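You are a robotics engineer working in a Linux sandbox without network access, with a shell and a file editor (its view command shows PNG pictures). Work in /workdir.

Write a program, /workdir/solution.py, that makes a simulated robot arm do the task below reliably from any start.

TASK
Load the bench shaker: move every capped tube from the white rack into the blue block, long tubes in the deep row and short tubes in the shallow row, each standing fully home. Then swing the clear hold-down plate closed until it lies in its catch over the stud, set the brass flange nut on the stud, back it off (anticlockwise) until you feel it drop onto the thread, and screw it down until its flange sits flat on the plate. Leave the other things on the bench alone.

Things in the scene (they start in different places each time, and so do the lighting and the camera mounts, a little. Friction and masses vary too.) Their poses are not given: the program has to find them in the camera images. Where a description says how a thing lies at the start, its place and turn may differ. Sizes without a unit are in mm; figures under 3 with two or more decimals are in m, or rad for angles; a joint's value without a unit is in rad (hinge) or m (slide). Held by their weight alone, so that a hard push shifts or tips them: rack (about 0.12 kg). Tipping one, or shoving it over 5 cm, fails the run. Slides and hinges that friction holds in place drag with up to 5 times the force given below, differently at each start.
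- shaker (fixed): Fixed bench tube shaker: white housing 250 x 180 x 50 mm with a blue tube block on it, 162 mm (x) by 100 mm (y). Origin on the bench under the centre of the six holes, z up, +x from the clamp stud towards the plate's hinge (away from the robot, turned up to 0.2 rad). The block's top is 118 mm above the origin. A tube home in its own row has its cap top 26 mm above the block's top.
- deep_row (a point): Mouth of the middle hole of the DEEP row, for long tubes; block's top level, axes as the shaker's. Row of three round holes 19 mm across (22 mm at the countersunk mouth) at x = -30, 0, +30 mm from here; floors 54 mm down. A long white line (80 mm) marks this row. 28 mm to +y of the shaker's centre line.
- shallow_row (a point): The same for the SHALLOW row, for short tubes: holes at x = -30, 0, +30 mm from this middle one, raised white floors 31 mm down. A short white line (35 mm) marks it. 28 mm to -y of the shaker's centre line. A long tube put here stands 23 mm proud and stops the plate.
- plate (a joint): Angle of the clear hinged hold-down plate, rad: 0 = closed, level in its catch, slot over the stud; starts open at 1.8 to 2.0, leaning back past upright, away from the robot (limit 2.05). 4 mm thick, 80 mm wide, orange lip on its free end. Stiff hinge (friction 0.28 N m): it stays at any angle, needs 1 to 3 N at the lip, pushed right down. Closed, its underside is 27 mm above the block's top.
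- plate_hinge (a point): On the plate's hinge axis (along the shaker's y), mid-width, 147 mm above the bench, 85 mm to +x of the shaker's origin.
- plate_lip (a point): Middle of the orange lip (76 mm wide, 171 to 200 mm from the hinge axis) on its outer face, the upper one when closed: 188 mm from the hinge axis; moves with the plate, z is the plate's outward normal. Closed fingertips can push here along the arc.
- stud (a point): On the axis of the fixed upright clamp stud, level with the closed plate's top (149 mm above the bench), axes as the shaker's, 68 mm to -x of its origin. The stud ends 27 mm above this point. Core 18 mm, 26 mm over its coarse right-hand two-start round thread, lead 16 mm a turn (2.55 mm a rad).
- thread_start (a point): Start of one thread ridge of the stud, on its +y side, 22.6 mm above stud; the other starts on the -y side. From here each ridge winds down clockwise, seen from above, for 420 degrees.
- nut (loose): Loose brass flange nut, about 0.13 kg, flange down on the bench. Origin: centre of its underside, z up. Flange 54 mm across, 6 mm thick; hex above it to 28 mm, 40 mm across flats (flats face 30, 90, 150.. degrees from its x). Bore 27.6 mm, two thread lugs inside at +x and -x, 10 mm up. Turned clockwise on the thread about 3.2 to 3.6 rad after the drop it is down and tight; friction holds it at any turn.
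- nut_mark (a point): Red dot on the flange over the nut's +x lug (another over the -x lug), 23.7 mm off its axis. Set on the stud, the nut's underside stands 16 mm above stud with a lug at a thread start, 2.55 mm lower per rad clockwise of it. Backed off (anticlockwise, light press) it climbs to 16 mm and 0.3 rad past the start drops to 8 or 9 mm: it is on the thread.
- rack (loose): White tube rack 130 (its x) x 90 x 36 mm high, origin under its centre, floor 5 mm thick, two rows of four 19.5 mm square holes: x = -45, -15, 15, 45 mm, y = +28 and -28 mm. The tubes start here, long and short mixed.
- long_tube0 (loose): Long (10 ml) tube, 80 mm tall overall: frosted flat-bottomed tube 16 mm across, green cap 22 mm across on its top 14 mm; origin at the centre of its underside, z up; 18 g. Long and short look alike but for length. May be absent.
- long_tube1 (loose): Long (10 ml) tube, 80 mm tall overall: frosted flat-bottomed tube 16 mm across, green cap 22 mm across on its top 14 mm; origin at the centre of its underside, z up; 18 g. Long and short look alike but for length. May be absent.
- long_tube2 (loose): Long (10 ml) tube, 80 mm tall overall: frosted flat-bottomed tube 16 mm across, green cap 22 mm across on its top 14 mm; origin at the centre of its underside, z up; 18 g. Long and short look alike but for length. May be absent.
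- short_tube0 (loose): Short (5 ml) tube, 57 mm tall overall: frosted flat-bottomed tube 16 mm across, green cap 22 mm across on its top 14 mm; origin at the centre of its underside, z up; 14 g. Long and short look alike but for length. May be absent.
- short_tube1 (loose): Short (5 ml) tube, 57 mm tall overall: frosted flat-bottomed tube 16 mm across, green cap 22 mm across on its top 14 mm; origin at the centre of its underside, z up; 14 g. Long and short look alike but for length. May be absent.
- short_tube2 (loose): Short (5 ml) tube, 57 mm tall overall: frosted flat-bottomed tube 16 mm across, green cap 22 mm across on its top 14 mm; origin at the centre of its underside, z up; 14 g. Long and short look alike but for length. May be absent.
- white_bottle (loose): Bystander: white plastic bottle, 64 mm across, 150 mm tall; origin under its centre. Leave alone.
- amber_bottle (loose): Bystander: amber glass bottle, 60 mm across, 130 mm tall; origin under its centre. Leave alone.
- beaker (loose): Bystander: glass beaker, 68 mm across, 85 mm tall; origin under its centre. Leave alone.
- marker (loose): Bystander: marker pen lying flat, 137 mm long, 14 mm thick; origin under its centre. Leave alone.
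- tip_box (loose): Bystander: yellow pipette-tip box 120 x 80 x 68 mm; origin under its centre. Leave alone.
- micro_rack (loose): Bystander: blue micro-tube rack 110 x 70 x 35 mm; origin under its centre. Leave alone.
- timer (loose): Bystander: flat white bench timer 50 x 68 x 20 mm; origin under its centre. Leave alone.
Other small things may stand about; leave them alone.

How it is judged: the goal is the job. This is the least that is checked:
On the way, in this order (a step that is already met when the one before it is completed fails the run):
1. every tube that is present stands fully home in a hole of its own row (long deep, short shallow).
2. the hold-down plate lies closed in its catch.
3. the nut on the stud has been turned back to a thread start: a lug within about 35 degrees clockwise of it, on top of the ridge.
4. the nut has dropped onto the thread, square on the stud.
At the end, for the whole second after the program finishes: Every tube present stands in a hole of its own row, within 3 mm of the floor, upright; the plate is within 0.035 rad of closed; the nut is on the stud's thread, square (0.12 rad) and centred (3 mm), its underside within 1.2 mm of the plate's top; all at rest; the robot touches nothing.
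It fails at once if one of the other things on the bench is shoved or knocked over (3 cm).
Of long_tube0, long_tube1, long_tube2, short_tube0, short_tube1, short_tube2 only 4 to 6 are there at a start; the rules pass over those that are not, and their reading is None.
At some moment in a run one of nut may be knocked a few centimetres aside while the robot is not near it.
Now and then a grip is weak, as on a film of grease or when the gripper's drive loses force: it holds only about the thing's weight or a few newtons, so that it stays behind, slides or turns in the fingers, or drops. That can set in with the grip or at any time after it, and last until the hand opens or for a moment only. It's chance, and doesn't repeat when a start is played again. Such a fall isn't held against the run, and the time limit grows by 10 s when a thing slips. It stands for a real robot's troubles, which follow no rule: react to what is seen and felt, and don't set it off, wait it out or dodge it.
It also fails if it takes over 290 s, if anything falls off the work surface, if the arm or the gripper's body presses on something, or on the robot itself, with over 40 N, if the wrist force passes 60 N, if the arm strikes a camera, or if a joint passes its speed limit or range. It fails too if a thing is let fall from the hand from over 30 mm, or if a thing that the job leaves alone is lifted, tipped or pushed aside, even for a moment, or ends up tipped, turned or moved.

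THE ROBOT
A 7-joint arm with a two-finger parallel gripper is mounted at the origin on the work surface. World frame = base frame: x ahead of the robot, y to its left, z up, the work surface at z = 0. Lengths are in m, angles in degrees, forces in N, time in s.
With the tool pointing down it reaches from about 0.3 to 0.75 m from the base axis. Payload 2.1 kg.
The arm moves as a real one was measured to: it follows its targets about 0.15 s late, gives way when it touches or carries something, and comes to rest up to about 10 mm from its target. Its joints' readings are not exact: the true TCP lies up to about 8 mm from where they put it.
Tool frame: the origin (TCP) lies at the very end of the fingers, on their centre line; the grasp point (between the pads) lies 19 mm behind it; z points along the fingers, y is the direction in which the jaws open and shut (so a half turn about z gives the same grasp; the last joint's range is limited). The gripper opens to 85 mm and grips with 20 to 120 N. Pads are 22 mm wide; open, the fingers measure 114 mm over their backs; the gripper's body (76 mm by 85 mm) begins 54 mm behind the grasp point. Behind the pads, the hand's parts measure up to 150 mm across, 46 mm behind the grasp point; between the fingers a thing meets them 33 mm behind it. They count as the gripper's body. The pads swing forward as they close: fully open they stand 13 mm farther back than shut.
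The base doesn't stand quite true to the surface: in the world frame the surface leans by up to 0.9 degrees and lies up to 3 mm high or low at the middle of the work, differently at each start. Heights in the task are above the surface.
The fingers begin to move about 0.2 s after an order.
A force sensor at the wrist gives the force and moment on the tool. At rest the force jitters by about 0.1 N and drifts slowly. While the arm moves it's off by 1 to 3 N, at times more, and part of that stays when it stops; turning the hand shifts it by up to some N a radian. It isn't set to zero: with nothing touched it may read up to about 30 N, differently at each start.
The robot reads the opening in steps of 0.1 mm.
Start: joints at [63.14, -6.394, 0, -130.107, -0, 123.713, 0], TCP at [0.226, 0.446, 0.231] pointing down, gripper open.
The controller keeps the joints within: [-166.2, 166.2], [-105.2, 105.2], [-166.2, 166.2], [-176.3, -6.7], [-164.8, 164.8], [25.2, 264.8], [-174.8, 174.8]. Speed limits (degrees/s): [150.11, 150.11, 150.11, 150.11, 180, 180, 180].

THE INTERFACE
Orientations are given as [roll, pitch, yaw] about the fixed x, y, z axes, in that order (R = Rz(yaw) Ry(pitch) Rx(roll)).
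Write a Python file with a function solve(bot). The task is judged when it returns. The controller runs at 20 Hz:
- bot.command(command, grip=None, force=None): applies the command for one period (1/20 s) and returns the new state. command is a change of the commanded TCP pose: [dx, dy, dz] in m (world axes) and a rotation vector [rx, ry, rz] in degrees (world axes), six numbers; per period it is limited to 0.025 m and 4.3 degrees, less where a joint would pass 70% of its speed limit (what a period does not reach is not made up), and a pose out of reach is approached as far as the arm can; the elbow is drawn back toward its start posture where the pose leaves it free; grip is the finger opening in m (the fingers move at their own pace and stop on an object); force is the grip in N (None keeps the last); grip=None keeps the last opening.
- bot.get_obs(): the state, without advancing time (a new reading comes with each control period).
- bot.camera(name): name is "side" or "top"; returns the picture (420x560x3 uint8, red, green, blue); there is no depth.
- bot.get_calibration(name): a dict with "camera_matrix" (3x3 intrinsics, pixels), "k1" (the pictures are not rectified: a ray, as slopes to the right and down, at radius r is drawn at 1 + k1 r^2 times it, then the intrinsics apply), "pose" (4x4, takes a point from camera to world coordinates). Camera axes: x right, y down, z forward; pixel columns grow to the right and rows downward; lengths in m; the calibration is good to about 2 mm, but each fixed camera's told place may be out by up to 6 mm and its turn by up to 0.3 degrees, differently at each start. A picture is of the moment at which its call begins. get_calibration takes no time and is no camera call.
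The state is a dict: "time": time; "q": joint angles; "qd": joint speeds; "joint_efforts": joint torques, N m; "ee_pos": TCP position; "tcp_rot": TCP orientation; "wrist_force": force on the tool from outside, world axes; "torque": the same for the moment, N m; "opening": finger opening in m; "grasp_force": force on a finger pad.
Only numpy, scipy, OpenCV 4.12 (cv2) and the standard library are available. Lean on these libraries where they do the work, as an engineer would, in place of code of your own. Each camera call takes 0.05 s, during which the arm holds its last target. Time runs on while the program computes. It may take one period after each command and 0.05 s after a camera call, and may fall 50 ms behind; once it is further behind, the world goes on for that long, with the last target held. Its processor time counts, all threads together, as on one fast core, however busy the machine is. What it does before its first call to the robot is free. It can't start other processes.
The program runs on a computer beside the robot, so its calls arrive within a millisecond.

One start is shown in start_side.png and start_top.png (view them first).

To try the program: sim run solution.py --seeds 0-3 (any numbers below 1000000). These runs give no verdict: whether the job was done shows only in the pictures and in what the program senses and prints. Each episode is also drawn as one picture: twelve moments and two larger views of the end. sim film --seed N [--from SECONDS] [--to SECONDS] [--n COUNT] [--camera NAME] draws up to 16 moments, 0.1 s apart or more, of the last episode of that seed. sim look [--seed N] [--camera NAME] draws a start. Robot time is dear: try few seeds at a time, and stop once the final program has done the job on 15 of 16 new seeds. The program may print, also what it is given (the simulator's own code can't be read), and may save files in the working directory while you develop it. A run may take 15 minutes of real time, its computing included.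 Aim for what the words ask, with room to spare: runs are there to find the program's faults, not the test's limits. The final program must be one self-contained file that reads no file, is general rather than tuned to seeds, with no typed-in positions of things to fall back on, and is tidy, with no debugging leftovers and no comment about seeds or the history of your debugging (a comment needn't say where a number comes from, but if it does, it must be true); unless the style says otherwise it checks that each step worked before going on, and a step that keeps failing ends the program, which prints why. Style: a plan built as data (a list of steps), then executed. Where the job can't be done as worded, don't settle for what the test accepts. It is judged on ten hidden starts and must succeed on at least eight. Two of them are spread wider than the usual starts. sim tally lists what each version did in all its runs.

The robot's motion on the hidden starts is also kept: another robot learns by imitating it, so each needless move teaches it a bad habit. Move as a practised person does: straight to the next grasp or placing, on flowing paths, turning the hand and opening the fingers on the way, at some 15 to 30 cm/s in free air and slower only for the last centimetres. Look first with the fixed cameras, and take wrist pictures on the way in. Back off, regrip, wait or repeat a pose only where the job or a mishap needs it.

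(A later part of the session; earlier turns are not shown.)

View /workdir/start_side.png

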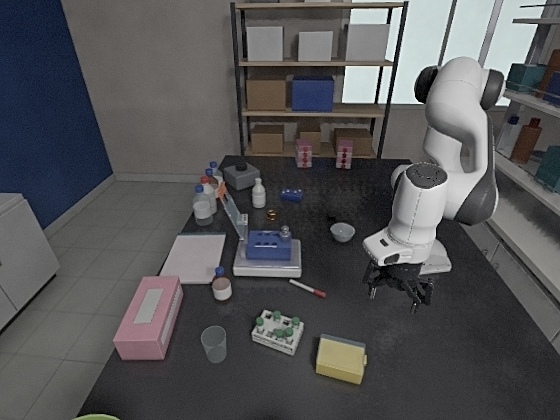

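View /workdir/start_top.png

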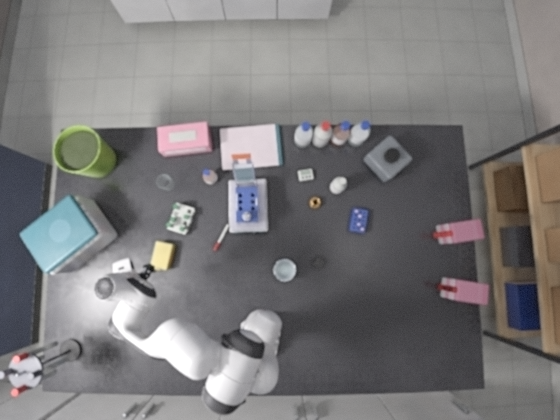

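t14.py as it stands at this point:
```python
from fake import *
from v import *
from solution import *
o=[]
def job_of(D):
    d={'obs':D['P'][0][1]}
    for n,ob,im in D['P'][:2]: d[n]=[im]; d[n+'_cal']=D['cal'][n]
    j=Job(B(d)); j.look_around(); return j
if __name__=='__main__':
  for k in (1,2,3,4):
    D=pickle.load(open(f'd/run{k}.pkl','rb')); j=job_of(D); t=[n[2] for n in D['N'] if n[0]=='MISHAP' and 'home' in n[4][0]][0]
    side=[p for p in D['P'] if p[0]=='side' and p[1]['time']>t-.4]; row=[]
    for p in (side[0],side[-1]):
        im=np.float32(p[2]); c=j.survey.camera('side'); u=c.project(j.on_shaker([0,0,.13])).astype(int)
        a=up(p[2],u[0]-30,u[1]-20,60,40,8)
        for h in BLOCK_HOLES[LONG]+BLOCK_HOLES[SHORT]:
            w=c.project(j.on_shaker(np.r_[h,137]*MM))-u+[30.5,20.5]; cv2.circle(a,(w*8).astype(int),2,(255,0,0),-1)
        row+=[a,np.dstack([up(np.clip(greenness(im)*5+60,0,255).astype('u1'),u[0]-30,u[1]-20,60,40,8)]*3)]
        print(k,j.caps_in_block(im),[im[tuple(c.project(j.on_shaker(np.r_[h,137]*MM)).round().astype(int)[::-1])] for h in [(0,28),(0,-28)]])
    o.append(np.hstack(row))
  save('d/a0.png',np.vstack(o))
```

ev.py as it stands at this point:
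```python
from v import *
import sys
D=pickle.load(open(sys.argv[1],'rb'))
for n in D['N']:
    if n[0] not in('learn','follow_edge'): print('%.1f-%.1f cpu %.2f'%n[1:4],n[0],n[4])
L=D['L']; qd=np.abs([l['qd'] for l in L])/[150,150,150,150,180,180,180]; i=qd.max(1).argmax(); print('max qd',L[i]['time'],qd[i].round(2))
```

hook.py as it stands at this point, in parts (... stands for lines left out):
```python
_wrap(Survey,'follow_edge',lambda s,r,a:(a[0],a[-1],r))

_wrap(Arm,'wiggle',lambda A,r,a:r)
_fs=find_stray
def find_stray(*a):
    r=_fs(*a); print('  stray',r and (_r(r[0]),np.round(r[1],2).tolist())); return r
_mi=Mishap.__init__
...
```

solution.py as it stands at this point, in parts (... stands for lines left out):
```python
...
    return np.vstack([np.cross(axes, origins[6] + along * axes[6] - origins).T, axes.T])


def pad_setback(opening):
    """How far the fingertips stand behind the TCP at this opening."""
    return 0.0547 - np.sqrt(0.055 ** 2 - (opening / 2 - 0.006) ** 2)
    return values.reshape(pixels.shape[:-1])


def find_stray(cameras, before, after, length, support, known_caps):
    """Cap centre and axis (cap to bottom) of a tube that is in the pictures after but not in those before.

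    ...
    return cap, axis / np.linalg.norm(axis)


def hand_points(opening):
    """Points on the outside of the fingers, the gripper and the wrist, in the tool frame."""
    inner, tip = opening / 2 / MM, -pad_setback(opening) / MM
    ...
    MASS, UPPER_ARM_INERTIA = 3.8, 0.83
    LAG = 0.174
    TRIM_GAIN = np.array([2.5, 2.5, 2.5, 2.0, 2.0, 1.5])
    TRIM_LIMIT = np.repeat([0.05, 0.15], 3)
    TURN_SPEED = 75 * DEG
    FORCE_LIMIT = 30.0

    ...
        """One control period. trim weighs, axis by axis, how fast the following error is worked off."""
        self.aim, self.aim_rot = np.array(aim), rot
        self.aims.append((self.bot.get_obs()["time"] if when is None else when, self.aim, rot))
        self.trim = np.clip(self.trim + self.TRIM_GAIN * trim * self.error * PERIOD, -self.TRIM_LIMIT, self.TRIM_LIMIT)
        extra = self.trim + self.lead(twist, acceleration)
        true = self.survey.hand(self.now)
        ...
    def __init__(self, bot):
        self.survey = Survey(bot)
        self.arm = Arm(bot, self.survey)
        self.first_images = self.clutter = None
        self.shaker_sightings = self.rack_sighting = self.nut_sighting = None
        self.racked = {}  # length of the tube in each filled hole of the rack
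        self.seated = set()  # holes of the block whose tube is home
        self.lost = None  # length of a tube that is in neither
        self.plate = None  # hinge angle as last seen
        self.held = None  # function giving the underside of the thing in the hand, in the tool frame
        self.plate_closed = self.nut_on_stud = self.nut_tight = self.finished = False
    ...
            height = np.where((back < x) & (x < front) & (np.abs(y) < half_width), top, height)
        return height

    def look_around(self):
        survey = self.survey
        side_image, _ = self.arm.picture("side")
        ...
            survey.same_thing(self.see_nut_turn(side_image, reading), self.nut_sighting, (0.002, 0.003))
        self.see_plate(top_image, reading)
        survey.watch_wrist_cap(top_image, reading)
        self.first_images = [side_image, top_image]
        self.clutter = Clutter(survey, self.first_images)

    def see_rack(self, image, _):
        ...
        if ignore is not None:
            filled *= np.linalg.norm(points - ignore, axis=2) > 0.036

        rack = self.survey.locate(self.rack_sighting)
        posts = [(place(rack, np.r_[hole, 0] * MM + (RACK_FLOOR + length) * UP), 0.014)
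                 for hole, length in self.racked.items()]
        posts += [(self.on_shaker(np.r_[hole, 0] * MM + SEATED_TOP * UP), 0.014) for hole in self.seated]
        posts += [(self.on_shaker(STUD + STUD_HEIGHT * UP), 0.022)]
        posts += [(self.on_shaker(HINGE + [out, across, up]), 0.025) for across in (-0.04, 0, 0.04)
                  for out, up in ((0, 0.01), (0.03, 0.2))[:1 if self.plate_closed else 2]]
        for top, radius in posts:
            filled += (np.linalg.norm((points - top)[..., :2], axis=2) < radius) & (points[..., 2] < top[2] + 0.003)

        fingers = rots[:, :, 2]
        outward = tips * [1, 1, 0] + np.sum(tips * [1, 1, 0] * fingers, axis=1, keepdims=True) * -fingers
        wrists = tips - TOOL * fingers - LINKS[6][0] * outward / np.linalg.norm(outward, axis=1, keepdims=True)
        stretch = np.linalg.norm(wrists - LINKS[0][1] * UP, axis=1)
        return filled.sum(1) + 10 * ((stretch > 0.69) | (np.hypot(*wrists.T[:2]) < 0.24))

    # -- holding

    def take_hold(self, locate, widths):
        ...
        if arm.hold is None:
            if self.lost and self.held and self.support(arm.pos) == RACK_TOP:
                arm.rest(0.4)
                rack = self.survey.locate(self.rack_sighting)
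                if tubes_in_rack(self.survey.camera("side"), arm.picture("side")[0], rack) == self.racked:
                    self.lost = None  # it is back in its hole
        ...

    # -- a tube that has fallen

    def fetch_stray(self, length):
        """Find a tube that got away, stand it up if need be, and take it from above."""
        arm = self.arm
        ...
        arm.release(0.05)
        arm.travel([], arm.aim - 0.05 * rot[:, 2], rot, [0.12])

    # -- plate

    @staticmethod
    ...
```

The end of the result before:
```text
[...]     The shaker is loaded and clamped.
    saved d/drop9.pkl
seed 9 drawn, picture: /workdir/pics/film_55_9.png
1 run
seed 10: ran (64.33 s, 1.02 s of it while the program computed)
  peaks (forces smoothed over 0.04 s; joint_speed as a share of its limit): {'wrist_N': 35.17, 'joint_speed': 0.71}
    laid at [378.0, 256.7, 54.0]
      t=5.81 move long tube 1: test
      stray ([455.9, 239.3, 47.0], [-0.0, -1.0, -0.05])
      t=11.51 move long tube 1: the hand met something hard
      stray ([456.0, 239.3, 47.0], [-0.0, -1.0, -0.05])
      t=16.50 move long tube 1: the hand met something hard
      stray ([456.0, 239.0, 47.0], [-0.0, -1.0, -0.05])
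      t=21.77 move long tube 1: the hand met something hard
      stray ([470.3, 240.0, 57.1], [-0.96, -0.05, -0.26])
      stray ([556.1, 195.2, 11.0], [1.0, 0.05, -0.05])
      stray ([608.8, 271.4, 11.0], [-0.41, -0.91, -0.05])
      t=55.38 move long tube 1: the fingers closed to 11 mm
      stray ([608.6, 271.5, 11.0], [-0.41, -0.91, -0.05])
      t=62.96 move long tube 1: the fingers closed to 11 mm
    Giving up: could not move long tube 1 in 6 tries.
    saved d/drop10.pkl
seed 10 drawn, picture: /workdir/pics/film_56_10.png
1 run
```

```bash
cd /workdir && cat > dp.py <<'E'
# crops of the pictures taken at each stand_back
from t14 import *
import sys
D=pickle.load(open(sys.argv[1],'rb')); j=job_of(D); rows=[]
c=(j.shaker()+j.survey.locate(j.rack_sighting))/2
for t in [n[2] for n in D['N'] if n[0]=='stand_back'][:int(sys.argv[2]) if len(sys.argv)>2 else 9]:
    ps=[p for p in D['P'] if p[1]['time']<=t][-2:]; row=[]
    for n,o,im in ps:
        u=j.survey.camera(n).project(at_z(c,.05)).astype(int)
        row.append(up(im,u[0]-60,u[1]-50,120,110,3))
    rows.append(np.hstack(row))
while len(rows)%2: rows.append(rows[0]*0)
save('d/a0.png',np.vstack([np.hstack(rows[i:i+2]) for i in range(0,len(rows),2)]))
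E
python3 dp.py d/drop9.pkl; cp d/a0.png d/a1.png; python3 dp.py d/drop10.pkl;  python3 ev.py d/drop10.pkl
```

View /workdir/d/a0.png

View /workdir/d/a1.png

```text
0.2-0.2 cpu 0.01 see_nut None
0.2-0.2 cpu 0.03 see_nut_turn None
0.0-0.2 cpu 0.21 look_around ({(-45, -28): 0.057, (-15, 28): 0.057, (45, -28): 0.08, (45, 28): 0.08}, np.float64(1.913986557719563), [581.7, -17.4, -137.7], [539.7, -376.4, 271.6])
2.6-2.9 cpu 0.01 take_hold (19.8, [0.0, 0.0, 59.5], 0.1)
0.2-2.9 cpu 0.20 fetch_tube None
0.0-5.8 cpu 0.00 MISHAP ('test',)
6.3-8.2 cpu 0.11 stand_back None
8.2-8.2 cpu 0.04 see_rack (3, [425.3, 242.6, -284.8])
0.0-11.5 cpu 0.00 MISHAP ('the hand met something hard',)
11.5-14.0 cpu 0.17 stand_back None
14.0-14.0 cpu 0.02 see_rack (3, [426.3, 242.2, -291.0])
0.0-16.5 cpu 0.00 MISHAP ('the hand met something hard',)
16.5-19.2 cpu 0.16 stand_back None
19.2-19.2 cpu 0.03 see_rack (3, [424.7, 242.9, -288.3])
0.0-21.8 cpu 0.00 MISHAP ('the hand met something hard',)
21.8-24.2 cpu 0.14 stand_back None
24.2-24.2 cpu 0.03 see_rack (3, [426.9, 240.0, -291.9])
27.4-27.8 cpu 0.02 take_hold (20.6, [-36.7, 0.0, 50.7], 0.0)
24.3-27.8 cpu 0.32 grip_stray None
31.9-33.3 cpu 0.08 sink (False, [-0.4, 0.2, 0.2])
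27.8-34.6 cpu 0.46 set_aside None
34.6-37.2 cpu 0.17 stand_back None
37.2-37.2 cpu 0.03 see_rack (2, [425.3, 243.2, -258.8])
40.8-41.2 cpu 0.02 take_hold (19.6, [41.1, -0.0, 46.6], -0.6)
37.3-41.2 cpu 0.32 grip_stray None
46.3-47.0 cpu 0.04 sink (True, [0.3, 0.4, 2.7])
41.2-48.4 cpu 0.47 set_aside None
48.4-51.1 cpu 0.19 stand_back None
51.1-51.1 cpu 0.03 see_rack (2, [425.4, 243.3, -256.6])
0.0-55.4 cpu 0.00 MISHAP ('the fingers closed to 11 mm',)
55.4-58.7 cpu 0.22 stand_back None
58.7-58.7 cpu 0.02 see_rack (2, [425.5, 243.2, -256.5])
0.0-63.0 cpu 0.00 MISHAP ('the fingers closed to 11 mm',)
max qd 43.5 [0.07 0.06 0.12 0.03 0.62 0.12 0.71]
```

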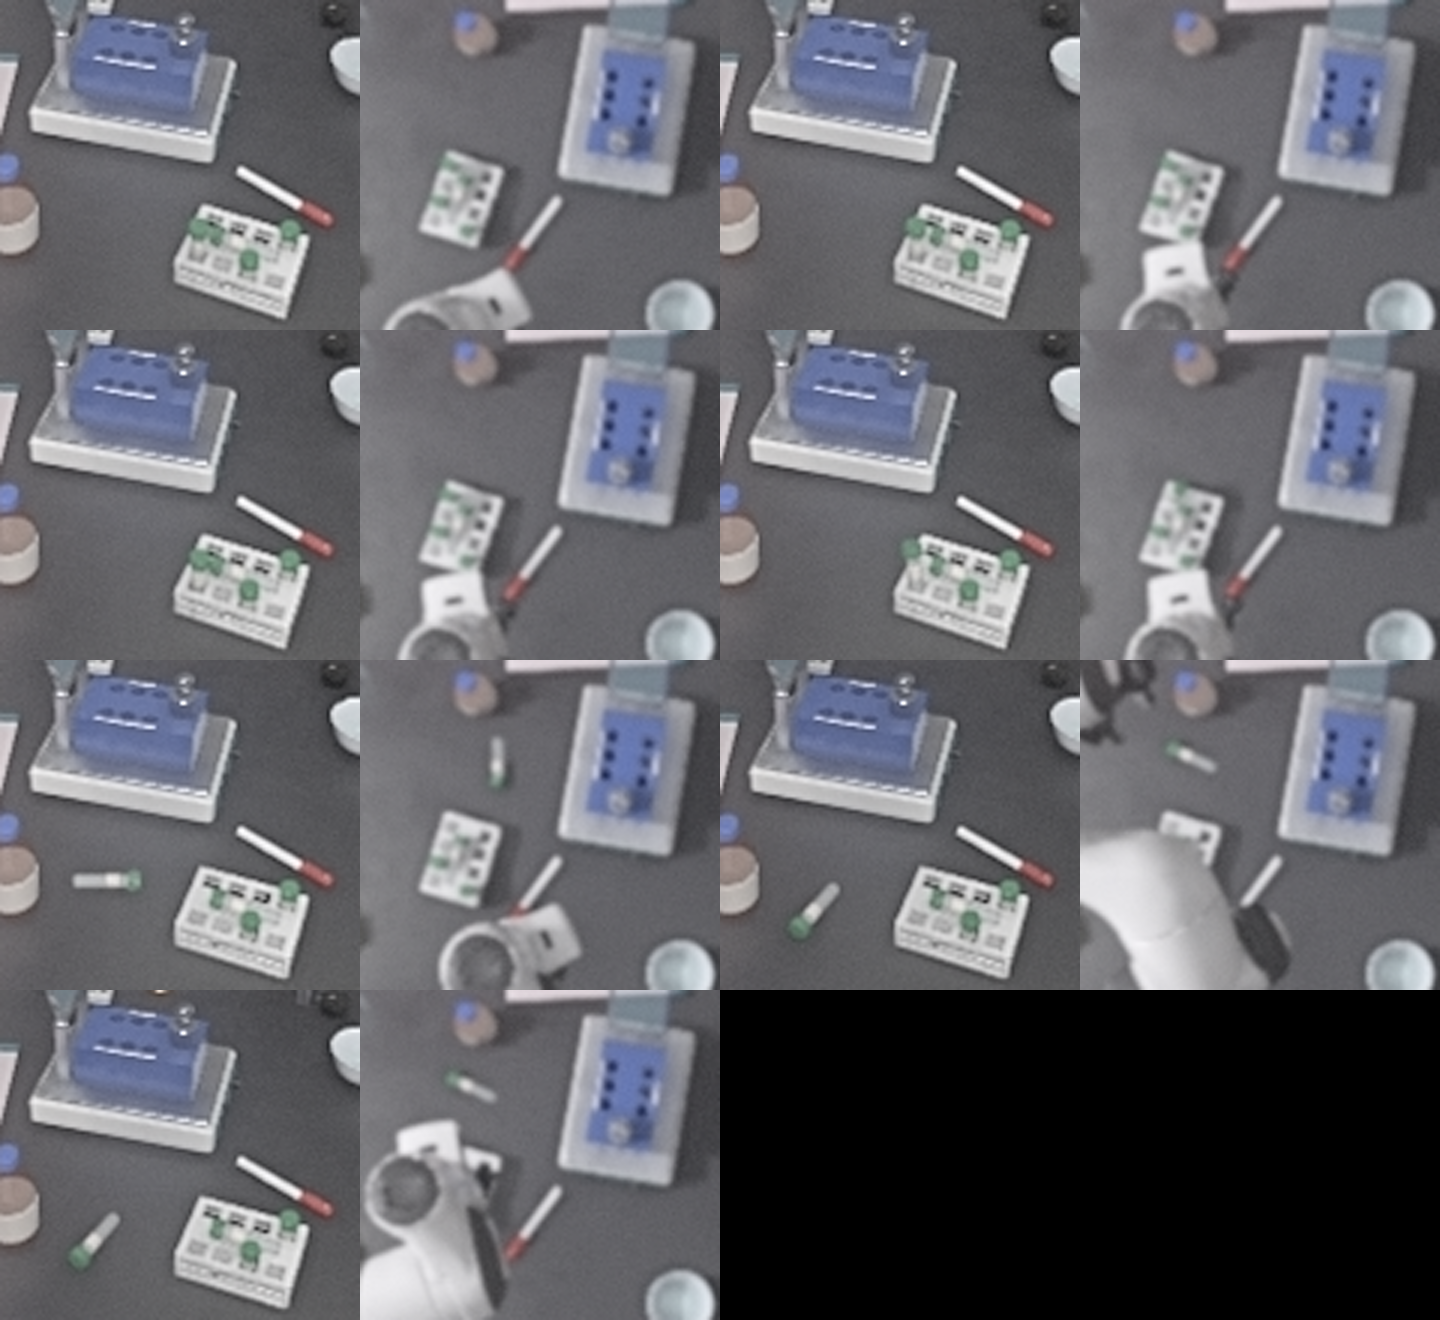

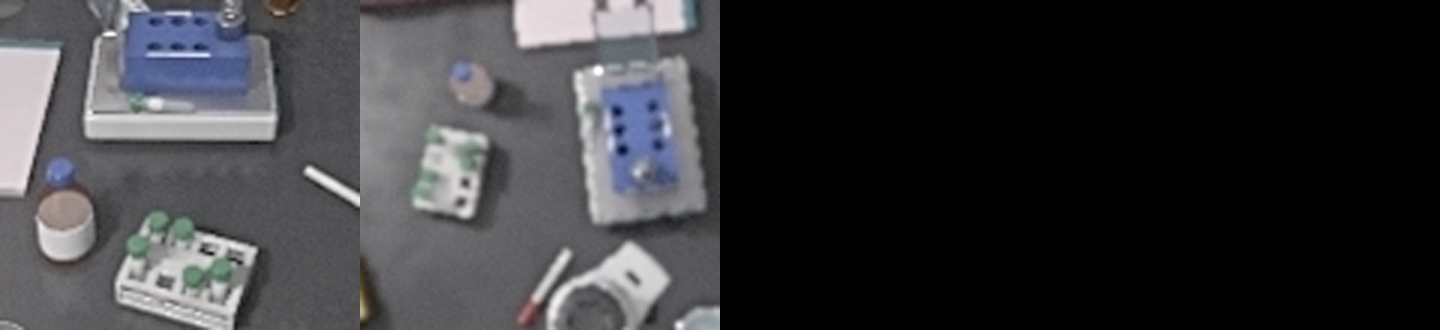

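```bash
cd /workdir && python3 - <<'E'
from t14 import *
D=pickle.load(open('d/drop10.pkl','rb'))
for l in D['L'][700:1250:12]:
    print('%.1f'%l['time'],np.round(l['q']),'err',np.round(l['err'][:3]*1e3),np.round(l['err'][3:]*57.3),'trim',np.round(l['trim'][:3]*1e3),np.round(l['trim'][3:]*57.3))
rows=[]
for f,k in (('d/drop10.pkl',0),('d/drop9.pkl',0),('d/drop8.pkl',0)):
    D=pickle.load(open(f,'rb')); j=job_of(D); t=[n[2] for n in D['N'] if n[0]=='stand_back'][k]
    c=j.survey.locate(j.rack_sighting) if '10' in f else j.shaker()+[0,.07,0] if '9' in f else [.45,.22,0]
    ps=[p for p in D['P'] if p[1]['time']<=t][-2:]; row=[]
    for (n,o,im),old in zip(ps,j.first_images):
        u=j.survey.camera(n).project(at_z(c,.05)).astype(int)
        d=np.clip((im-old)*2+128,0,255).astype('u1')
        row+=[up(im,u[0]-30,u[1]-25,60,50,6),up(d,u[0]-30,u[1]-25,60,50,6)]
    rows.append(np.hstack(row))
save('d/a0.png',np.vstack(rows))
E
```

View /workdir/d/a0.png

```text
36.4 [  35.  -37.   -9. -152.  -18.  125.   53.] err [-2. -0. -1.] [ 0.  0. -1.] trim [ 1.  2. -1.] [ 1. -1.  0.]
37.0 [  34.  -46.  -12. -153.   -8.  107.   46.] err [ 1. -2.  3.] [-1. -1.  0.] trim [-1. -0.  2.] [ 1. -1. -0.]
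37.8 [  31.  -45.   -8. -154.   -8.  111.   44.] err [ 0. -0. -1.] [-0. -1.  0.] trim [-1. -1.  3.] [ 0. -2.  0.]
38.4 [  26.  -28.   -3. -153.  -17.  143.   44.] err [1. 3. 0.] [0. 0. 0.] trim [0. 2. 3.] [ 0. -2.  1.]
39.0 [   4.   -6.   12. -146.  -70.  170.   85.] err [  4.   5. -10.] [1. 0. 2.] trim [ 1.  9. -2.] [ 1. -1.  2.]
39.6 [   2.   12.   17. -138. -131.  161.  141.] err [ 6.  4. -6.] [ 1. -2.  1.] trim [  9.  12. -30.] [ 1. -3.  3.]
40.2 [   1.   24.   18. -132. -141.  156.  148.] err [-0.  0.  2.] [ 1. -0. -1.] trim [ 10.  10. -30.] [ 2. -4.  3.]
40.8 [  -1.   27.   20. -129. -142.  154.  148.] err [ 1.  1. -1.] [ 0. -0. -0.] trim [ 10.  11. -31.] [ 3. -4.  2.]
41.4 [  -2.   27.   21. -129. -142.  154.  148.] err [-0. -0. -0.] [-0. -0.  0.] trim [ 10.  11. -31.] [ 3. -4.  2.]
42.0 [  -3.   25.   22. -130. -141.  155.  148.] err [-0. -1.  0.] [-1.  0.  1.] trim [ 10.  11. -30.] [ 2. -4.  3.]
42.6 [  -4.   20.   22. -131. -136.  159.  143.] err [0. 0. 0.] [-0. -0.  0.] trim [ 10.  11. -31.] [ 2. -4.  3.]
43.2 [  -2.   16.   17. -131. -102.  169.   99.] err [-2.  1.  1.] [ 2.  1. -1.] trim [ 10.  10. -29.] [ 3. -4.  3.]
43.8 [  -5.   11.   25. -130.  -38.  154.   25.] err [-1.  5.  3.] [-1.  6.  1.] trim [  8.   9. -23.] [3. 1. 3.]
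44.4 [  5.  29.  24. -96. -27. 108.  -7.] err [-3. -8.  7.] [-2.  1.  1.] trim [  4.   7. -25.] [1. 5. 4.]
45.0 [ 20.  47.  13. -68. -30.  82. -25.] err [0. 0. 1.] [-1.  0. -1.] trim [  3.   2. -19.] [-0.  6.  4.]
45.6 [ 26.  53.   6. -61. -29.  78. -30.] err [ 0.  4. -5.] [ 1.  1. -1.] trim [  4.   5. -20.] [0. 6. 3.]
46.2 [ 29.  56.   2. -61. -24.  81. -31.] err [ 1.  1. -0.] [ 0. -0. -1.] trim [  6.   9. -24.] [1. 7. 2.]
46.8 [ 31.  57.  -2. -59. -21.  81. -32.] err [-0. -1. -0.] [-0. -0.  0.] trim [  6.   9. -24.] [1. 6. 2.]
47.4 [ 32.  58.  -4. -59. -20.  82. -32.] err [ 1. -0. -0.] [-0. -0.  0.] trim [  6.   8. -24.] [1. 6. 2.]
48.0 [ 33.  63.  -6. -47. -18.  76. -34.] err [-5. -0.  1.] [-0.  0.  0.] trim [  3.   7. -24.] [1. 7. 2.]
48.6 [ 35.  76. -11. -21. -14.  63. -38.] err [-2. -8. -2.] [-1.  1. -0.] trim [ -1.   7. -22.] [0. 7. 2.]
49.2 [ 34.  74. -13. -13. -14.  55. -43.] err [ 3. -0. 11.] [-1.  0. -1.] trim [  1.   5. -16.] [-1.  7.  2.]
49.8 [ 31.  71. -10.  -7. -14.  62. -41.] err [-125.  -46.   17.] [-1.  7. -3.] trim [-45. -16.  -1.] [-1.  9.  1.]
50.4 [ 23.  59.  12.  -7. -15.  63. -31.] err [-297. -126.  -88.] [-5.  5.  4.] trim [-50. -50. -50.] [-6.  9.  1.]
51.0 [ 22.  56.  14.  -6. -16.  48. -31.] err [-287. -127. -102.] [  9. -12.   4.] trim [-50. -50. -50.] [-2.  1.  5.]
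51.8 [ 21.  52.  16. -12. -16.  53. -34.] err [-284. -121. -127.] [ 6. -8.  1.] trim [-50. -50. -50.] [ 6. -9.  7.]
52.4 [ 22.  52.   4. -23.  -4.  74. -37.] err [-235.  -99.  -94.] [-2. -1.  0.] trim [-50. -50. -50.] [ 8. -9.  7.]
53.0 [ 26.  59.  -2. -23.  -2.  82. -40.] err [-137.  -60.  -45.] [-2.  3.  0.] trim [-50. -50. -50.] [ 6. -6.  7.]
53.6 [ 27.  64.  -4. -30.  -2.  90. -41.] err [-97. -41. -32.] [-0.  2. -0.] trim [-50. -50. -50.] [ 4. -3.  7.]
54.2 [ 27.  64.  -4. -41.  -2. 100. -41.] err [-94. -37. -32.] [ 1. -0. -0.] trim [-50. -50. -50.] [ 5. -2.  7.]
54.8 [ 27.  64.  -4. -47.  -2. 106. -41.] err [-96. -39. -33.] [ 0.  0. -0.] trim [-50. -50. -50.] [ 5. -2.  7.]
55.4 [ 27.  64.  -4. -47.  -2. 106. -41.] err [-94. -39. -34.] [-0.  0. -0.] trim [-50. -50. -50.] [ 5. -2.  7.]
56.0 [ 27.  61.  -3. -45.  -2. 101. -41.] err [-94. -40. -33.] [-0. -0.  0.] trim [-50. -50. -50.] [ 5. -2.  7.]
56.6 [ 26.  61.  -3. -29.  -2.  86. -41.] err [-93. -40. -28.] [-1.  1.  0.] trim [-50. -50. -50.] [ 4. -2.  7.]
57.2 [ 25.  36.  -0. -44.  -2.  90. -39.] err [-144.  -64. -126.] [-5.  8.  0.] trim [-50. -50. -50.] [ 2. -0.  7.]
57.8 [ 25.  10.  -0. -92.  -2.  92. -36.] err [-144.  -64.  -72.] [ 3. -5. -0.] trim [-50. -50. -50.] [-3.  8.  7.]
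58.4 [  24.  -21.   -0. -129.   -0.  105.  -34.] err [-104.  -47.  -30.] [ 2. -4.  0.] trim [-50. -50. -50.] [ 3. -2.  7.]
59.3 [  24.  -22.   -0. -132.   -0.  110.  -34.] err [-103.  -46.  -26.] [ 0. -0. -0.] trim [-50. -50. -50.] [ 4. -4.  7.]
59.9 [  24.    2.    1. -111.   -2.  112.  -36.] err [-105.  -46.  -26.] [-0.  1. -0.] trim [-50. -50. -50.] [ 3. -3.  7.]
60.5 [ 25.  34.   1. -69.  -4.  97. -38.] err [-99. -44. -22.] [ 1. -0. -0.] trim [-50. -50. -50.] [ 4. -2.  6.]
61.1 [ 25.  48.   1. -49.  -5.  96. -39.] err [-88. -38. -81.] [-2.  4.  0.] trim [-50. -50. -50.] [ 5. -5.  7.]
61.7 [ 25.  53.   0. -59.  -5. 108. -38.] err [-76. -32. -43.] [-1.  1.  1.] trim [-50. -50. -50.] [ 4. -3.  7.]
62.3 [ 25.  56.   0. -59.  -5. 110. -38.] err [-76. -34. -40.] [-0.  0.  1.] trim [-50. -50. -50.] [ 3. -3.  8.]
62.9 [ 26.  57.  -0. -59.  -5. 111. -38.] err [-77. -35. -41.] [0. 0. 0.] trim [-50. -50. -50.] [ 3. -3.  8.]
```

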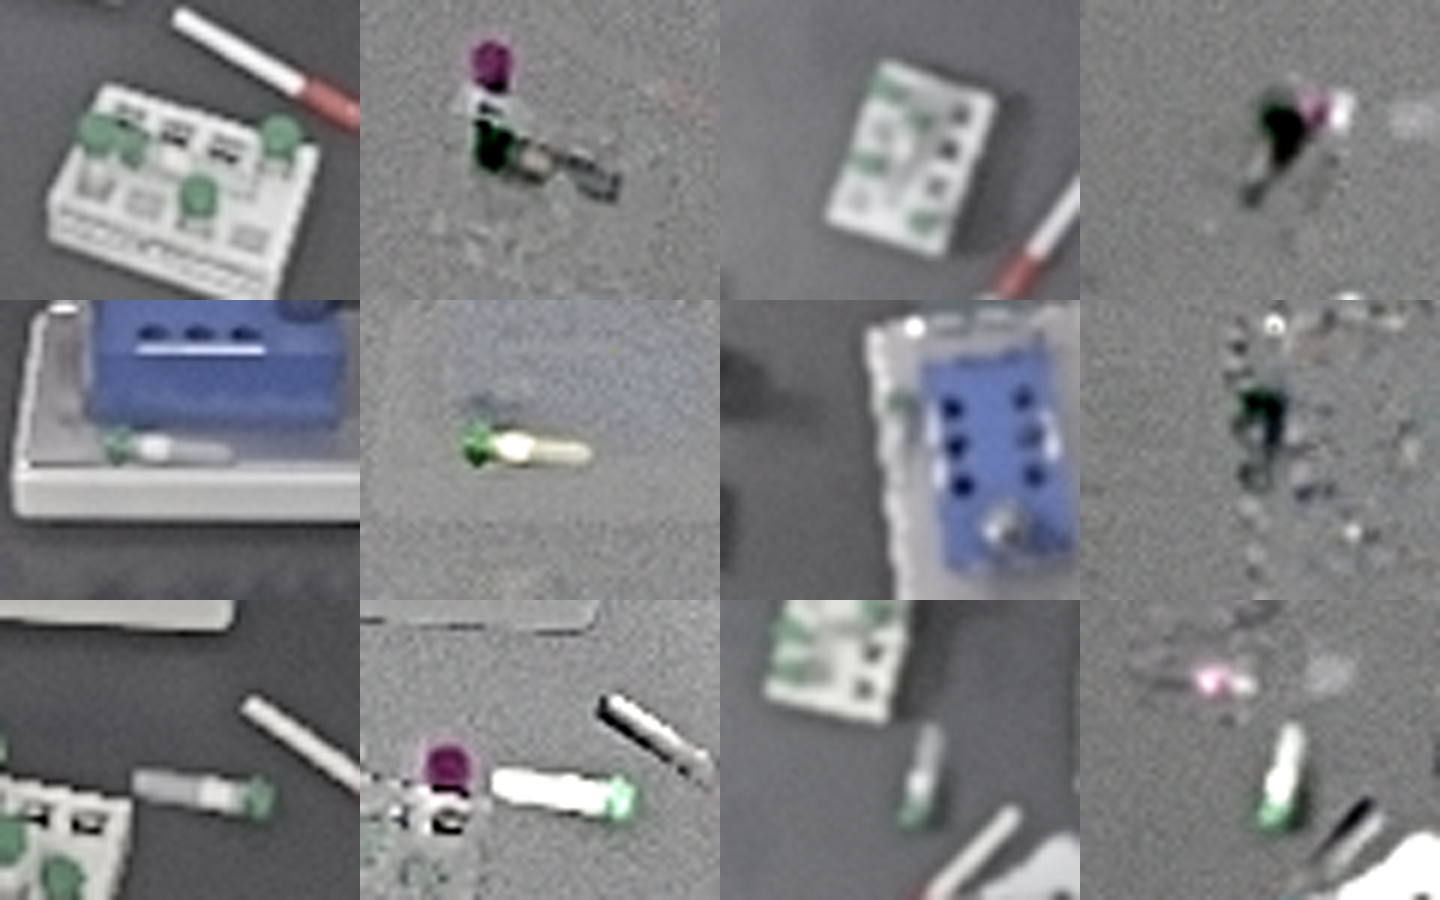

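```bash
cd /workdir && python3 - <<'E'
s=open('solution.py').read()
def rep(a,b,n=1):
    global s
    assert s.count(a)==n,(a,s.count(a)); s=s.replace(a,b)
def between(a,b,new):
    global s
    i=s.index(a); j=s.index(b,i); s=s[:i]+new+s[j:]

between("def find_stray(","def hand_points(",'''def silhouette(camera, shape, solids):
    """Mask of the pixels that the convex solids cover."""
    mask = np.zeros(shape[:2], np.uint8)
    for points in solids:
        cv2.fillConvexPoly(mask, cv2.convexHull(np.int32(np.round(camera.project(points)))), 1)
    return mask > 0


def stray_cap(cameras, before, after, support, standing, gone):
    """Centre of a cap that is in the pictures after but not in those before.

    support(points) gives the height of the known surface; standing and gone are the centres of the caps of
    the tubes that are known to stand, and of those that stood in the pictures before and do so no longer.
    """
    gains, rays = [], []
    for camera, old, new in zip(cameras, before, after):
        was = np.maximum(greenness(old), 0)
        was[silhouette(camera, old.shape, [cap + prism(0, 0, 15, (-10, 10)) for cap in gone])] = 0
        gain = cv2.GaussianBlur(greenness(new) - was, (0, 0), 0.8)
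        gain[(new[..., 1] < new[..., 0] + 6) | (new[..., 1] < new[..., 2] - 12)] = 0
        gain[silhouette(camera, old.shape, [cap + prism(0, 0, 13, (-8, 8)) for cap in standing])] = 0
        gains.append(np.clip(gain, 0, 35))
        rays += [[camera.at_height(camera.project(centre), z) for z in np.arange(0.008, 0.2, 0.002)]
                 for centre, _, _ in camera.blobs(gain > 8, 0.03)]
    if not rays:
        return None
    points = np.vstack(rays)
    height = points[:, 2] - support(points)
    strengths = np.array([sample(gain, camera, points) for gain, camera in zip(gains, cameras)])
    scores = np.sqrt(strengths).sum(0) - 15 * np.abs(height - CAP_WIDTH / 2)
    scores[(height < 0.003) | (points[:, 0] < 0.3) | (np.hypot(*points.T[:2]) > 0.8)] = 0
    if scores.max() < 3.2:
        return None
    cap = points[scores.argmax()]
    for _ in range(3 if strengths[:, scores.argmax()].min() > 4 else 0):  # cross the rays through the green spots
        across, through = np.zeros((3, 3)), np.zeros(3)
        for camera, gain in zip(cameras, gains):
            pixels = camera.project(cap) + np.mgrid[-6:7, -6:7].T
            weight = cv2.remap(gain, np.float32(pixels), None, cv2.INTER_LINEAR)
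            weight = np.maximum(weight - 0.4 * weight.max(), 1e-6)
            ray = camera.at_height(np.tensordot(weight, pixels, 2) / weight.sum(), 0) - camera.pos
            blind = np.eye(3) - np.outer(ray, ray) / (ray @ ray)
            across, through = across + blind, through + blind @ camera.pos
        cap = np.linalg.solve(across, through)
    return cap


def stray_pose(cameras, before, after, support, standing, gone, cap, length):
    """Cap centre and axis (cap to bottom) of the tube whose cap was found, from where the pictures changed."""
    shaft = length - CAP_HEIGHT / 2
    tilts, yaws = np.meshgrid(np.arange(0, 121, 3) * DEG, np.arange(0, 360, 3) * DEG)
    axes = np.dstack([np.sin(tilts) * np.cos(yaws), np.sin(tilts) * np.sin(yaws), -np.cos(tilts)]).reshape(-1, 3)
    points = cap + axes[:, None] * np.linspace(0.016, shaft - 0.003, 10)[:, None]
    ends = cap + shaft * axes
    hover = ends[:, 2] - 0.008 * np.hypot(*axes.T[:2]) - support(ends)
    scores = -60 * (points[..., 2] < support(points) + 0.002).mean(1) - np.minimum(400 * np.abs(hover), 8)
    for other in standing:
        scores -= 30 * (np.linalg.norm((points - other)[..., :2], axis=2) < 0.011).mean(1)
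    for camera, old, new in zip(cameras, before, after):
        change = np.uint8(np.clip((new - old).mean(2) + 128, 0, 255))
        change = np.float32(change) - cv2.medianBlur(change, 17)
        body = np.clip(np.where(old.mean(2) < 130, change, np.abs(change)), -10, 45)
        body[silhouette(camera, old.shape, [other + prism(0, 0, 14, (-55, 9)) for other in gone])] *= 0.15
        scores += sample(cv2.GaussianBlur(body, (0, 0), 1.0), camera, points).mean(1)
    axis = axes[scores.argmax()]

    if abs(cap[2] - support(cap) - CAP_WIDTH / 2) < 0.006 and abs(axis[2]) < 0.3:  # lying flat
        cap = at_z(cap, support(cap) + CAP_WIDTH / 2)
        axis = at_z(axis / np.hypot(*axis[:2]), -0.003 / (length - CAP_HEIGHT))
    elif abs(cap[2] - support(cap) - shaft) < 0.006 and axis[2] < -0.9:  # standing
        cap, axis = at_z(cap, support(cap) + shaft), -UP
    return cap, axis / np.linalg.norm(axis)


''')
rep("    TRIM_LIMIT = np.repeat([0.05, 0.15], 3)\n","")
rep("self.trim = np.clip(self.trim + self.TRIM_GAIN * trim * self.error * PERIOD, -self.TRIM_LIMIT, self.TRIM_LIMIT)","self.trim = self.trim + self.TRIM_GAIN * trim * self.error * PERIOD")

rep("""def pad_setback(""",'''def awkwardness(tips, rots):
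    """Zero for poses of the hand that the arm reaches easily, and up to 10 at full stretch or with the wrist flipped."""
    fingers = rots[:, :, 2]
    outward = (tips - TOOL * fingers) * [1, 1, 0]
    outward /= np.linalg.norm(outward, axis=1, keepdims=True)
    lean_out = np.sum(outward * fingers, axis=1)
    offset = outward - lean_out[:, None] * fingers
    wrists = tips - TOOL * fingers - LINKS[6][0] * offset / np.linalg.norm(offset, axis=1, keepdims=True)
    stretch = np.linalg.norm(wrists - LINKS[0][1] * UP, axis=1)
    forearm_lean = np.interp(np.hypot(*wrists.T[:2]), [0.25, 0.4, 0.55, 0.65], [5, 28, 42, 55]) * DEG
    bend = forearm_lean - np.arcsin(lean_out) + 0.7 * np.abs(np.arcsin(np.cross(outward, fingers)[:, 2]))
    return np.maximum(np.interp(stretch, [0.25, 0.29, 0.62, 0.69], [10, 0, 0, 10]),
                      np.interp(bend, [5 * DEG, 14 * DEG], [10, 0]))


def pad_setback(''')
between("""        rack = self.survey.locate(self.rack_sighting)
        posts = [""","""        posts += [(self.on_shaker(STUD""","""        posts = [(cap + CAP_HEIGHT / 2 * UP, 0.015) for cap in self.standing_caps()]
""")
between("""
        fingers = rots[:, :, 2]
        outward = tips""","""    # -- holding""","""        return filled.sum(1) + awkwardness(tips, rots)

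""")
rep("""    def look_around(self):""",'''    def caps_in_rack(self, tubes):
        rack = self.survey.locate(self.rack_sighting)
        return [place(rack, np.r_[hole, 0] * MM + (RACK_FLOOR + length - CAP_HEIGHT / 2) * UP)
                for hole, length in tubes.items()]

    def standing_caps(self):
        return self.caps_in_rack(self.racked) + [
            self.on_shaker(np.r_[hole, 0] * MM + (SEATED_TOP - CAP_HEIGHT / 2) * UP) for hole in self.seated]

    def look_around(self):''')
rep("        self.first_images = [side_image, top_image]\n","        self.first_images, self.first_racked = [side_image, top_image], self.racked\n")
rep("self.first_images = self.clutter = None","self.first_images = self.first_racked = self.clutter = None")
rep("        self.plate = None  # hinge","        self.failed_grips = []  # fingertip positions and orientations\n        self.plate = None  # hinge")

between("    def fetch_stray(","    # -- plate",'''    def see_stray(self, images, length):
        """Cap centre and axis of a tube that stands in no hole, or None."""
        cameras, known = [self.survey.camera(name) for name in ("side", "top")], self.racked
        self.see_rack(images[0], None)
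        from_top = tubes_in_rack(cameras[1], images[1], self.survey.locate(self.rack_sighting))
        self.racked = {hole: size for hole, size in self.racked.items() if size in (known.get(hole), from_top.get(hole))}
        self.seated |= self.caps_in_block(images[0]) & set(BLOCK_HOLES[length])
        gone = self.caps_in_rack(dict(self.first_racked.items() - self.racked.items()))
        scene = (cameras, self.first_images, images, self.support, self.standing_caps(), gone)
        cap = stray_cap(*scene)
        return None if cap is None else stray_pose(*scene, cap, length)

    def fetch_stray(self, length):
        """Find a tube that got away, stand it up if need be, and take it from above."""
        self.lost, home = length, self.count_home(length)
        for _ in range(4):
            stray = self.see_stray(self.stand_back(), length)
            if self.count_home(length) > home:
                self.lost = None
                raise Mishap("it is home after all")
            if stray is None:
                if length not in self.racked.values():
                    raise Mishap("cannot see the tube")
                self.lost = None
                return self.fetch_tube(length)
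            cap, axis = stray
            slant = self.grip_stray(cap, axis, length)
            if slant == 0:
                return None
            self.set_aside(length, carry(np.linalg.inv(self.survey.hand(self.arm.now)), cap) * [1, 0, 1], slant)
        raise Mishap("the tube will not stand")

    def grips_for(self, cap, axis, length):
        """Ways to grip a tube: (point on its axis, hand orientation, angle from fingers to axis, dislike)."""
        tilt, heading = np.arccos(-axis[2]), np.arctan2(cap[1], cap[0])
        if tilt < 8 * DEG:
            return [(cap, hand_down(self.shaker()[2] + turn), 0, 0.3 * abs(turn)) for turn in np.arange(-6, 7) * 15 * DEG]
        yaw = heading + wrap(np.arctan2(axis[1], axis[0]) - heading, np.pi)
        sign, ways = np.sign(axis @ rot_z(yaw)[:, 0]), []
        for lean, roll, along in product(np.array([-20, 0, 22, 38, 45]) * DEG, np.array([0, -18, 18]) * DEG,
                                         (0, 0.4 * length, 0.65 * length)):
            slant = tilt - lean
            dislike = 0.5 * (slant > 52 * DEG or along > 0) + 0.1 * abs(lean - tilt / 2) + abs(roll) + 10 * along
            if along == 0 or slant > 56 * DEG:
                ways.append((cap + along * axis, rot_vec(roll * axis) @ hand_down(yaw, sign * lean), sign * slant, dislike))
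        return ways

    def grip_stray(self, cap, axis, length):
        """Grip it with the fingers as near to its axis as there is room for. Returns their angle to it."""
        arm, options = self.arm, []
        for opening in (0.042, 0.031):
            fingertips = hand_points(opening)[np.argsort(hand_points(opening)[:, 2])[-12:]]
            ways = []
            for (point, rot, slant, dislike), depth in product(self.grips_for(cap, axis, length), (0.012, 0.007)):
                tips = point + depth * rot[:, 2] + 0.003 * abs(np.sin(2 * slant)) * axis
                if abs(axis[2]) < 0.5:  # keep the fingers off what it lies on
                    tips += max(0, cap[2] - 0.009 + (point - cap)[2] - (tips + fingertips @ rot.T)[:, 2].min()) * UP
                dislike += 3 * sum(np.linalg.norm(tips - old) + 0.03 * np.abs(rot - old_rot).max() < 0.008
                                   for old, old_rot in self.failed_grips)
                ways.append((dislike - 10 * (depth + opening), tips, rot, slant, opening))
            _, tips, rots, _, _ = map(np.array, zip(*ways))
            costs = self.crowding(tips, rots, opening) + self.crowding(tips - 0.025 * rots[:, :, 2], rots, opening)
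            options += [(cost + way[0], *way[1:]) for cost, way in zip(costs, ways)]
        cost, tips, rot, slant, opening = min(options, key=lambda option: option[0])
        if cost > 8:
            raise Mishap("no room to grip the tube")

        def gently():
            if np.linalg.norm(arm.push) > 12:
                raise Mishap("the hand brushed something")

        self.failed_grips.append((tips, rot))
        near = tips - 0.05 * rot[:, 2]
        arm.travel([at_z(near, max(near[2] + 0.06, 0.22)), near], tips, rot, [0.25, 0.18, 0.04], [0.05, 0.02],
                   turning=(0.0, 0.6), grips=[(0, opening)], watch=gently)
        self.take_hold(lambda errors=None: cap + (length - CAP_HEIGHT / 2) * axis, (0.013, 0.028))
        self.failed_grips.pop()
        return slant

    def set_aside(self, length, cap, slant):
        """Put the held tube on a free spot of the bench: upright if the grip allows, else lying.

        cap is its cap's centre in the tool frame and slant the angle from the fingers to its axis.
        """
        arm = self.arm
        upright = abs(slant) < 56 * DEG
        lean = -slant if upright else np.sign(slant) * 87 * DEG - slant
        height = length - CAP_HEIGHT / 2 if upright else CAP_WIDTH / 2
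        spots = [np.array([x, y, height]) for x in np.arange(0.34, 0.63, 0.04) for y in np.arange(0.04, 0.5, 0.04)]
        yaws = np.arctan2(arm.pos[1], arm.pos[0]) + np.arange(-90, 91, 45) * DEG
        spots, yaws = (np.array(column) for column in zip(*product(spots, yaws)))
        rots = np.array([hand_down(yaw, lean) for yaw in yaws])
        tips = spots - rots @ cap
        high = max(arm.aim[2] + 0.03, 0.15 + (0.07 if self.support(arm.aim) > RACK_TOP else 0))
        cost = self.crowding(tips, rots, 0.06) + np.linalg.norm(tips - arm.pos, axis=1)
        cost += awkwardness(tips * [1, 1, 0] + high * UP - 0.05 * rots[:, :, 2], rots)
        cost += 0.2 * np.abs(wrap(yaws - yaw_of(arm.rot)))
        if not upright:  # leave room for the slanting grip that comes next
            cost += self.crowding(spots + 0.004 * UP, [hand_down(yaw, np.sign(slant) * 45 * DEG) for yaw in yaws], 0.06)
        around = spots[:, None] * [1, 1, 0] + np.vstack([prism(0, 0, radius, [8], 12) for radius in (12, 35, 60, 80)])
        cost += 0.3 * np.maximum(self.support(around) > 0, self.clutter.hides(around)).sum(1)
        goal, rot = tips[cost.argmin()], rots[cost.argmin()]

        arm.travel([at_z(arm.aim, high), at_z(goal, high)], goal + 0.014 * UP, rot, [0.15, 0.2, 0.12], [0.03, 0.03],
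                   end_speed=0.02, turning=(0.25, 0.8))
        arm.tare()
        arm.sink([(goal[2] - 0.006, 0.015)], arrived=lambda: arm.pos[2] < goal[2] + 0.003, press=5.5)
        arm.relax()
        arm.release(0.05)
        arm.travel([], arm.aim - 0.05 * rot[:, 2], rot, [0.12])

''')
open('solution.py','w').write(s)
s=open('hook.py').read()
rep("""_fs=find_stray
def find_stray(*a):""","""_fs=stray_pose
def stray_pose(*a):""")
open('hook.py','w').write(s)
E
cat > t17.py <<'E'
from t14 import *
import sys,time
rows=[]
for f in sys.argv[1:]:
    D=pickle.load(open(f,'rb')); j=job_of(D)
    for t in [n[2] for n in D['N'] if n[0]=='stand_back']:
        ps=[p for p in D['P'] if p[1]['time']<=t][-2:]
        c0=time.process_time(); r=j.see_stray([np.float32(p[2]) for p in ps],LONG); c1=time.process_time()
        print(f,round(t,1),len(j.racked),j.seated,r and (np.round(r[0]*1e3),np.round(r[1],2)),'cpu %.2f'%(c1-c0))
        if r is None: continue
        class A:
            def travel(s,v,tips,rot,*a,**k): print('    grip',np.round((tips-r[0])*1e3),'fingers',rot[:,2].round(2),'open',k['grips']); raise Mishap('ok')
        j.arm=A()
        try: j.grip_stray(*r,LONG)
        except Mishap as m: print('    ',m,'cpu %.2f'%(time.process_time()-c1))
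        j.failed_grips=[]
        row=[]
        for n,o,im in ps:
            c=j.survey.camera(n); u=c.project(r[0]).astype(int); a=up(im,u[0]-30,u[1]-25,60,50,4)
            w=((c.project([r[0],r[0]+.073*r[1]])-u+[30.5,25.5])*4).astype(int); cv2.line(a,w[0],w[1],(255,0,0),1); row.append(a)
        rows.append(np.hstack(row))
while len(rows)%3: rows.append(rows[0]*0)
save('d/a0.png',np.vstack([np.hstack(rows[i:i+3]) for i in range(0,len(rows),3)]))
E
python3 t17.py d/drop8.pkl d/drop9.pkl d/drop10.pkl
```

View /workdir/d/a0.png

```text
d/drop8.pkl 8.9 4 set() (array([408., 219.,  11.]), array([ 0.98, -0.21, -0.05])) cpu 0.14
    grip [11. -5.  6.] fingers [ 0.65 -0.35 -0.67] open [(0, 0.042)]
     ok cpu 0.16
d/drop8.pkl 21.9 4 set() (array([378., 321.,  73.]), array([-0., -0., -1.])) cpu 0.14
    grip [  0.   0. -12.] fingers [ 0.  0. -1.] open [(0, 0.042)]
     ok cpu 0.04
d/drop8.pkl 36.0 4 {(0, 28)} None cpu 0.06
d/drop9.pkl 9.3 5 set() (array([624.,  67.,  61.]), array([-1.  ,  0.05,  0.05])) cpu 0.14
    grip [-52.   1.   4.] fingers [ 0.33 -0.3  -0.89] open [(0, 0.031)]
     ok cpu 0.17
d/drop10.pkl 8.2 3 set() (array([455., 239.,  47.]), array([-0.99,  0.16, -0.05])) cpu 0.15
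    grip [ 1. -0. -6.] fingers [ 0.34 -0.05 -0.94] open [(0, 0.031)]
     ok cpu 0.16
d/drop10.pkl 14.0 3 set() (array([455., 239.,  47.]), array([-0.99,  0.16, -0.05])) cpu 0.15
    grip [ 0. -2.  2.] fingers [ 0.29 -0.34 -0.89] open [(0, 0.042)]
     ok cpu 0.06
d/drop10.pkl 19.2 3 set() (array([455., 238.,  47.]), array([-0.99,  0.16, -0.05])) cpu 0.14
    grip [ 0. -2.  2.] fingers [ 0.29 -0.34 -0.89] open [(0, 0.042)]
     ok cpu 0.06
d/drop10.pkl 24.2 3 set() (array([460., 239.,  47.]), array([-0.99,  0.1 , -0.05])) cpu 0.16
    grip [ 0. -2.  2.] fingers [ 0.31 -0.33 -0.89] open [(0, 0.042)]
     ok cpu 0.06
d/drop10.pkl 37.2 2 set() (array([555., 196.,  11.]), array([ 1.  ,  0.05, -0.05])) cpu 0.15
    grip [  0.   0. -11.] fingers [ 0.  0. -1.] open [(0, 0.042)]
     ok cpu 0.06
d/drop10.pkl 51.1 2 set() (array([608., 272.,  11.]), array([-0.41, -0.91, -0.05])) cpu 0.15
    grip [ 0. -8.  3.] fingers [ 0.1  -0.46 -0.88] open [(0, 0.042)]
     ok cpu 0.06
d/drop10.pkl 58.7 2 set() (array([607., 272.,  11.]), array([-0.41, -0.91, -0.05])) cpu 0.15
    grip [ 0. -8.  3.] fingers [ 0.1  -0.46 -0.88] open [(0, 0.042)]
     ok cpu 0.06
```

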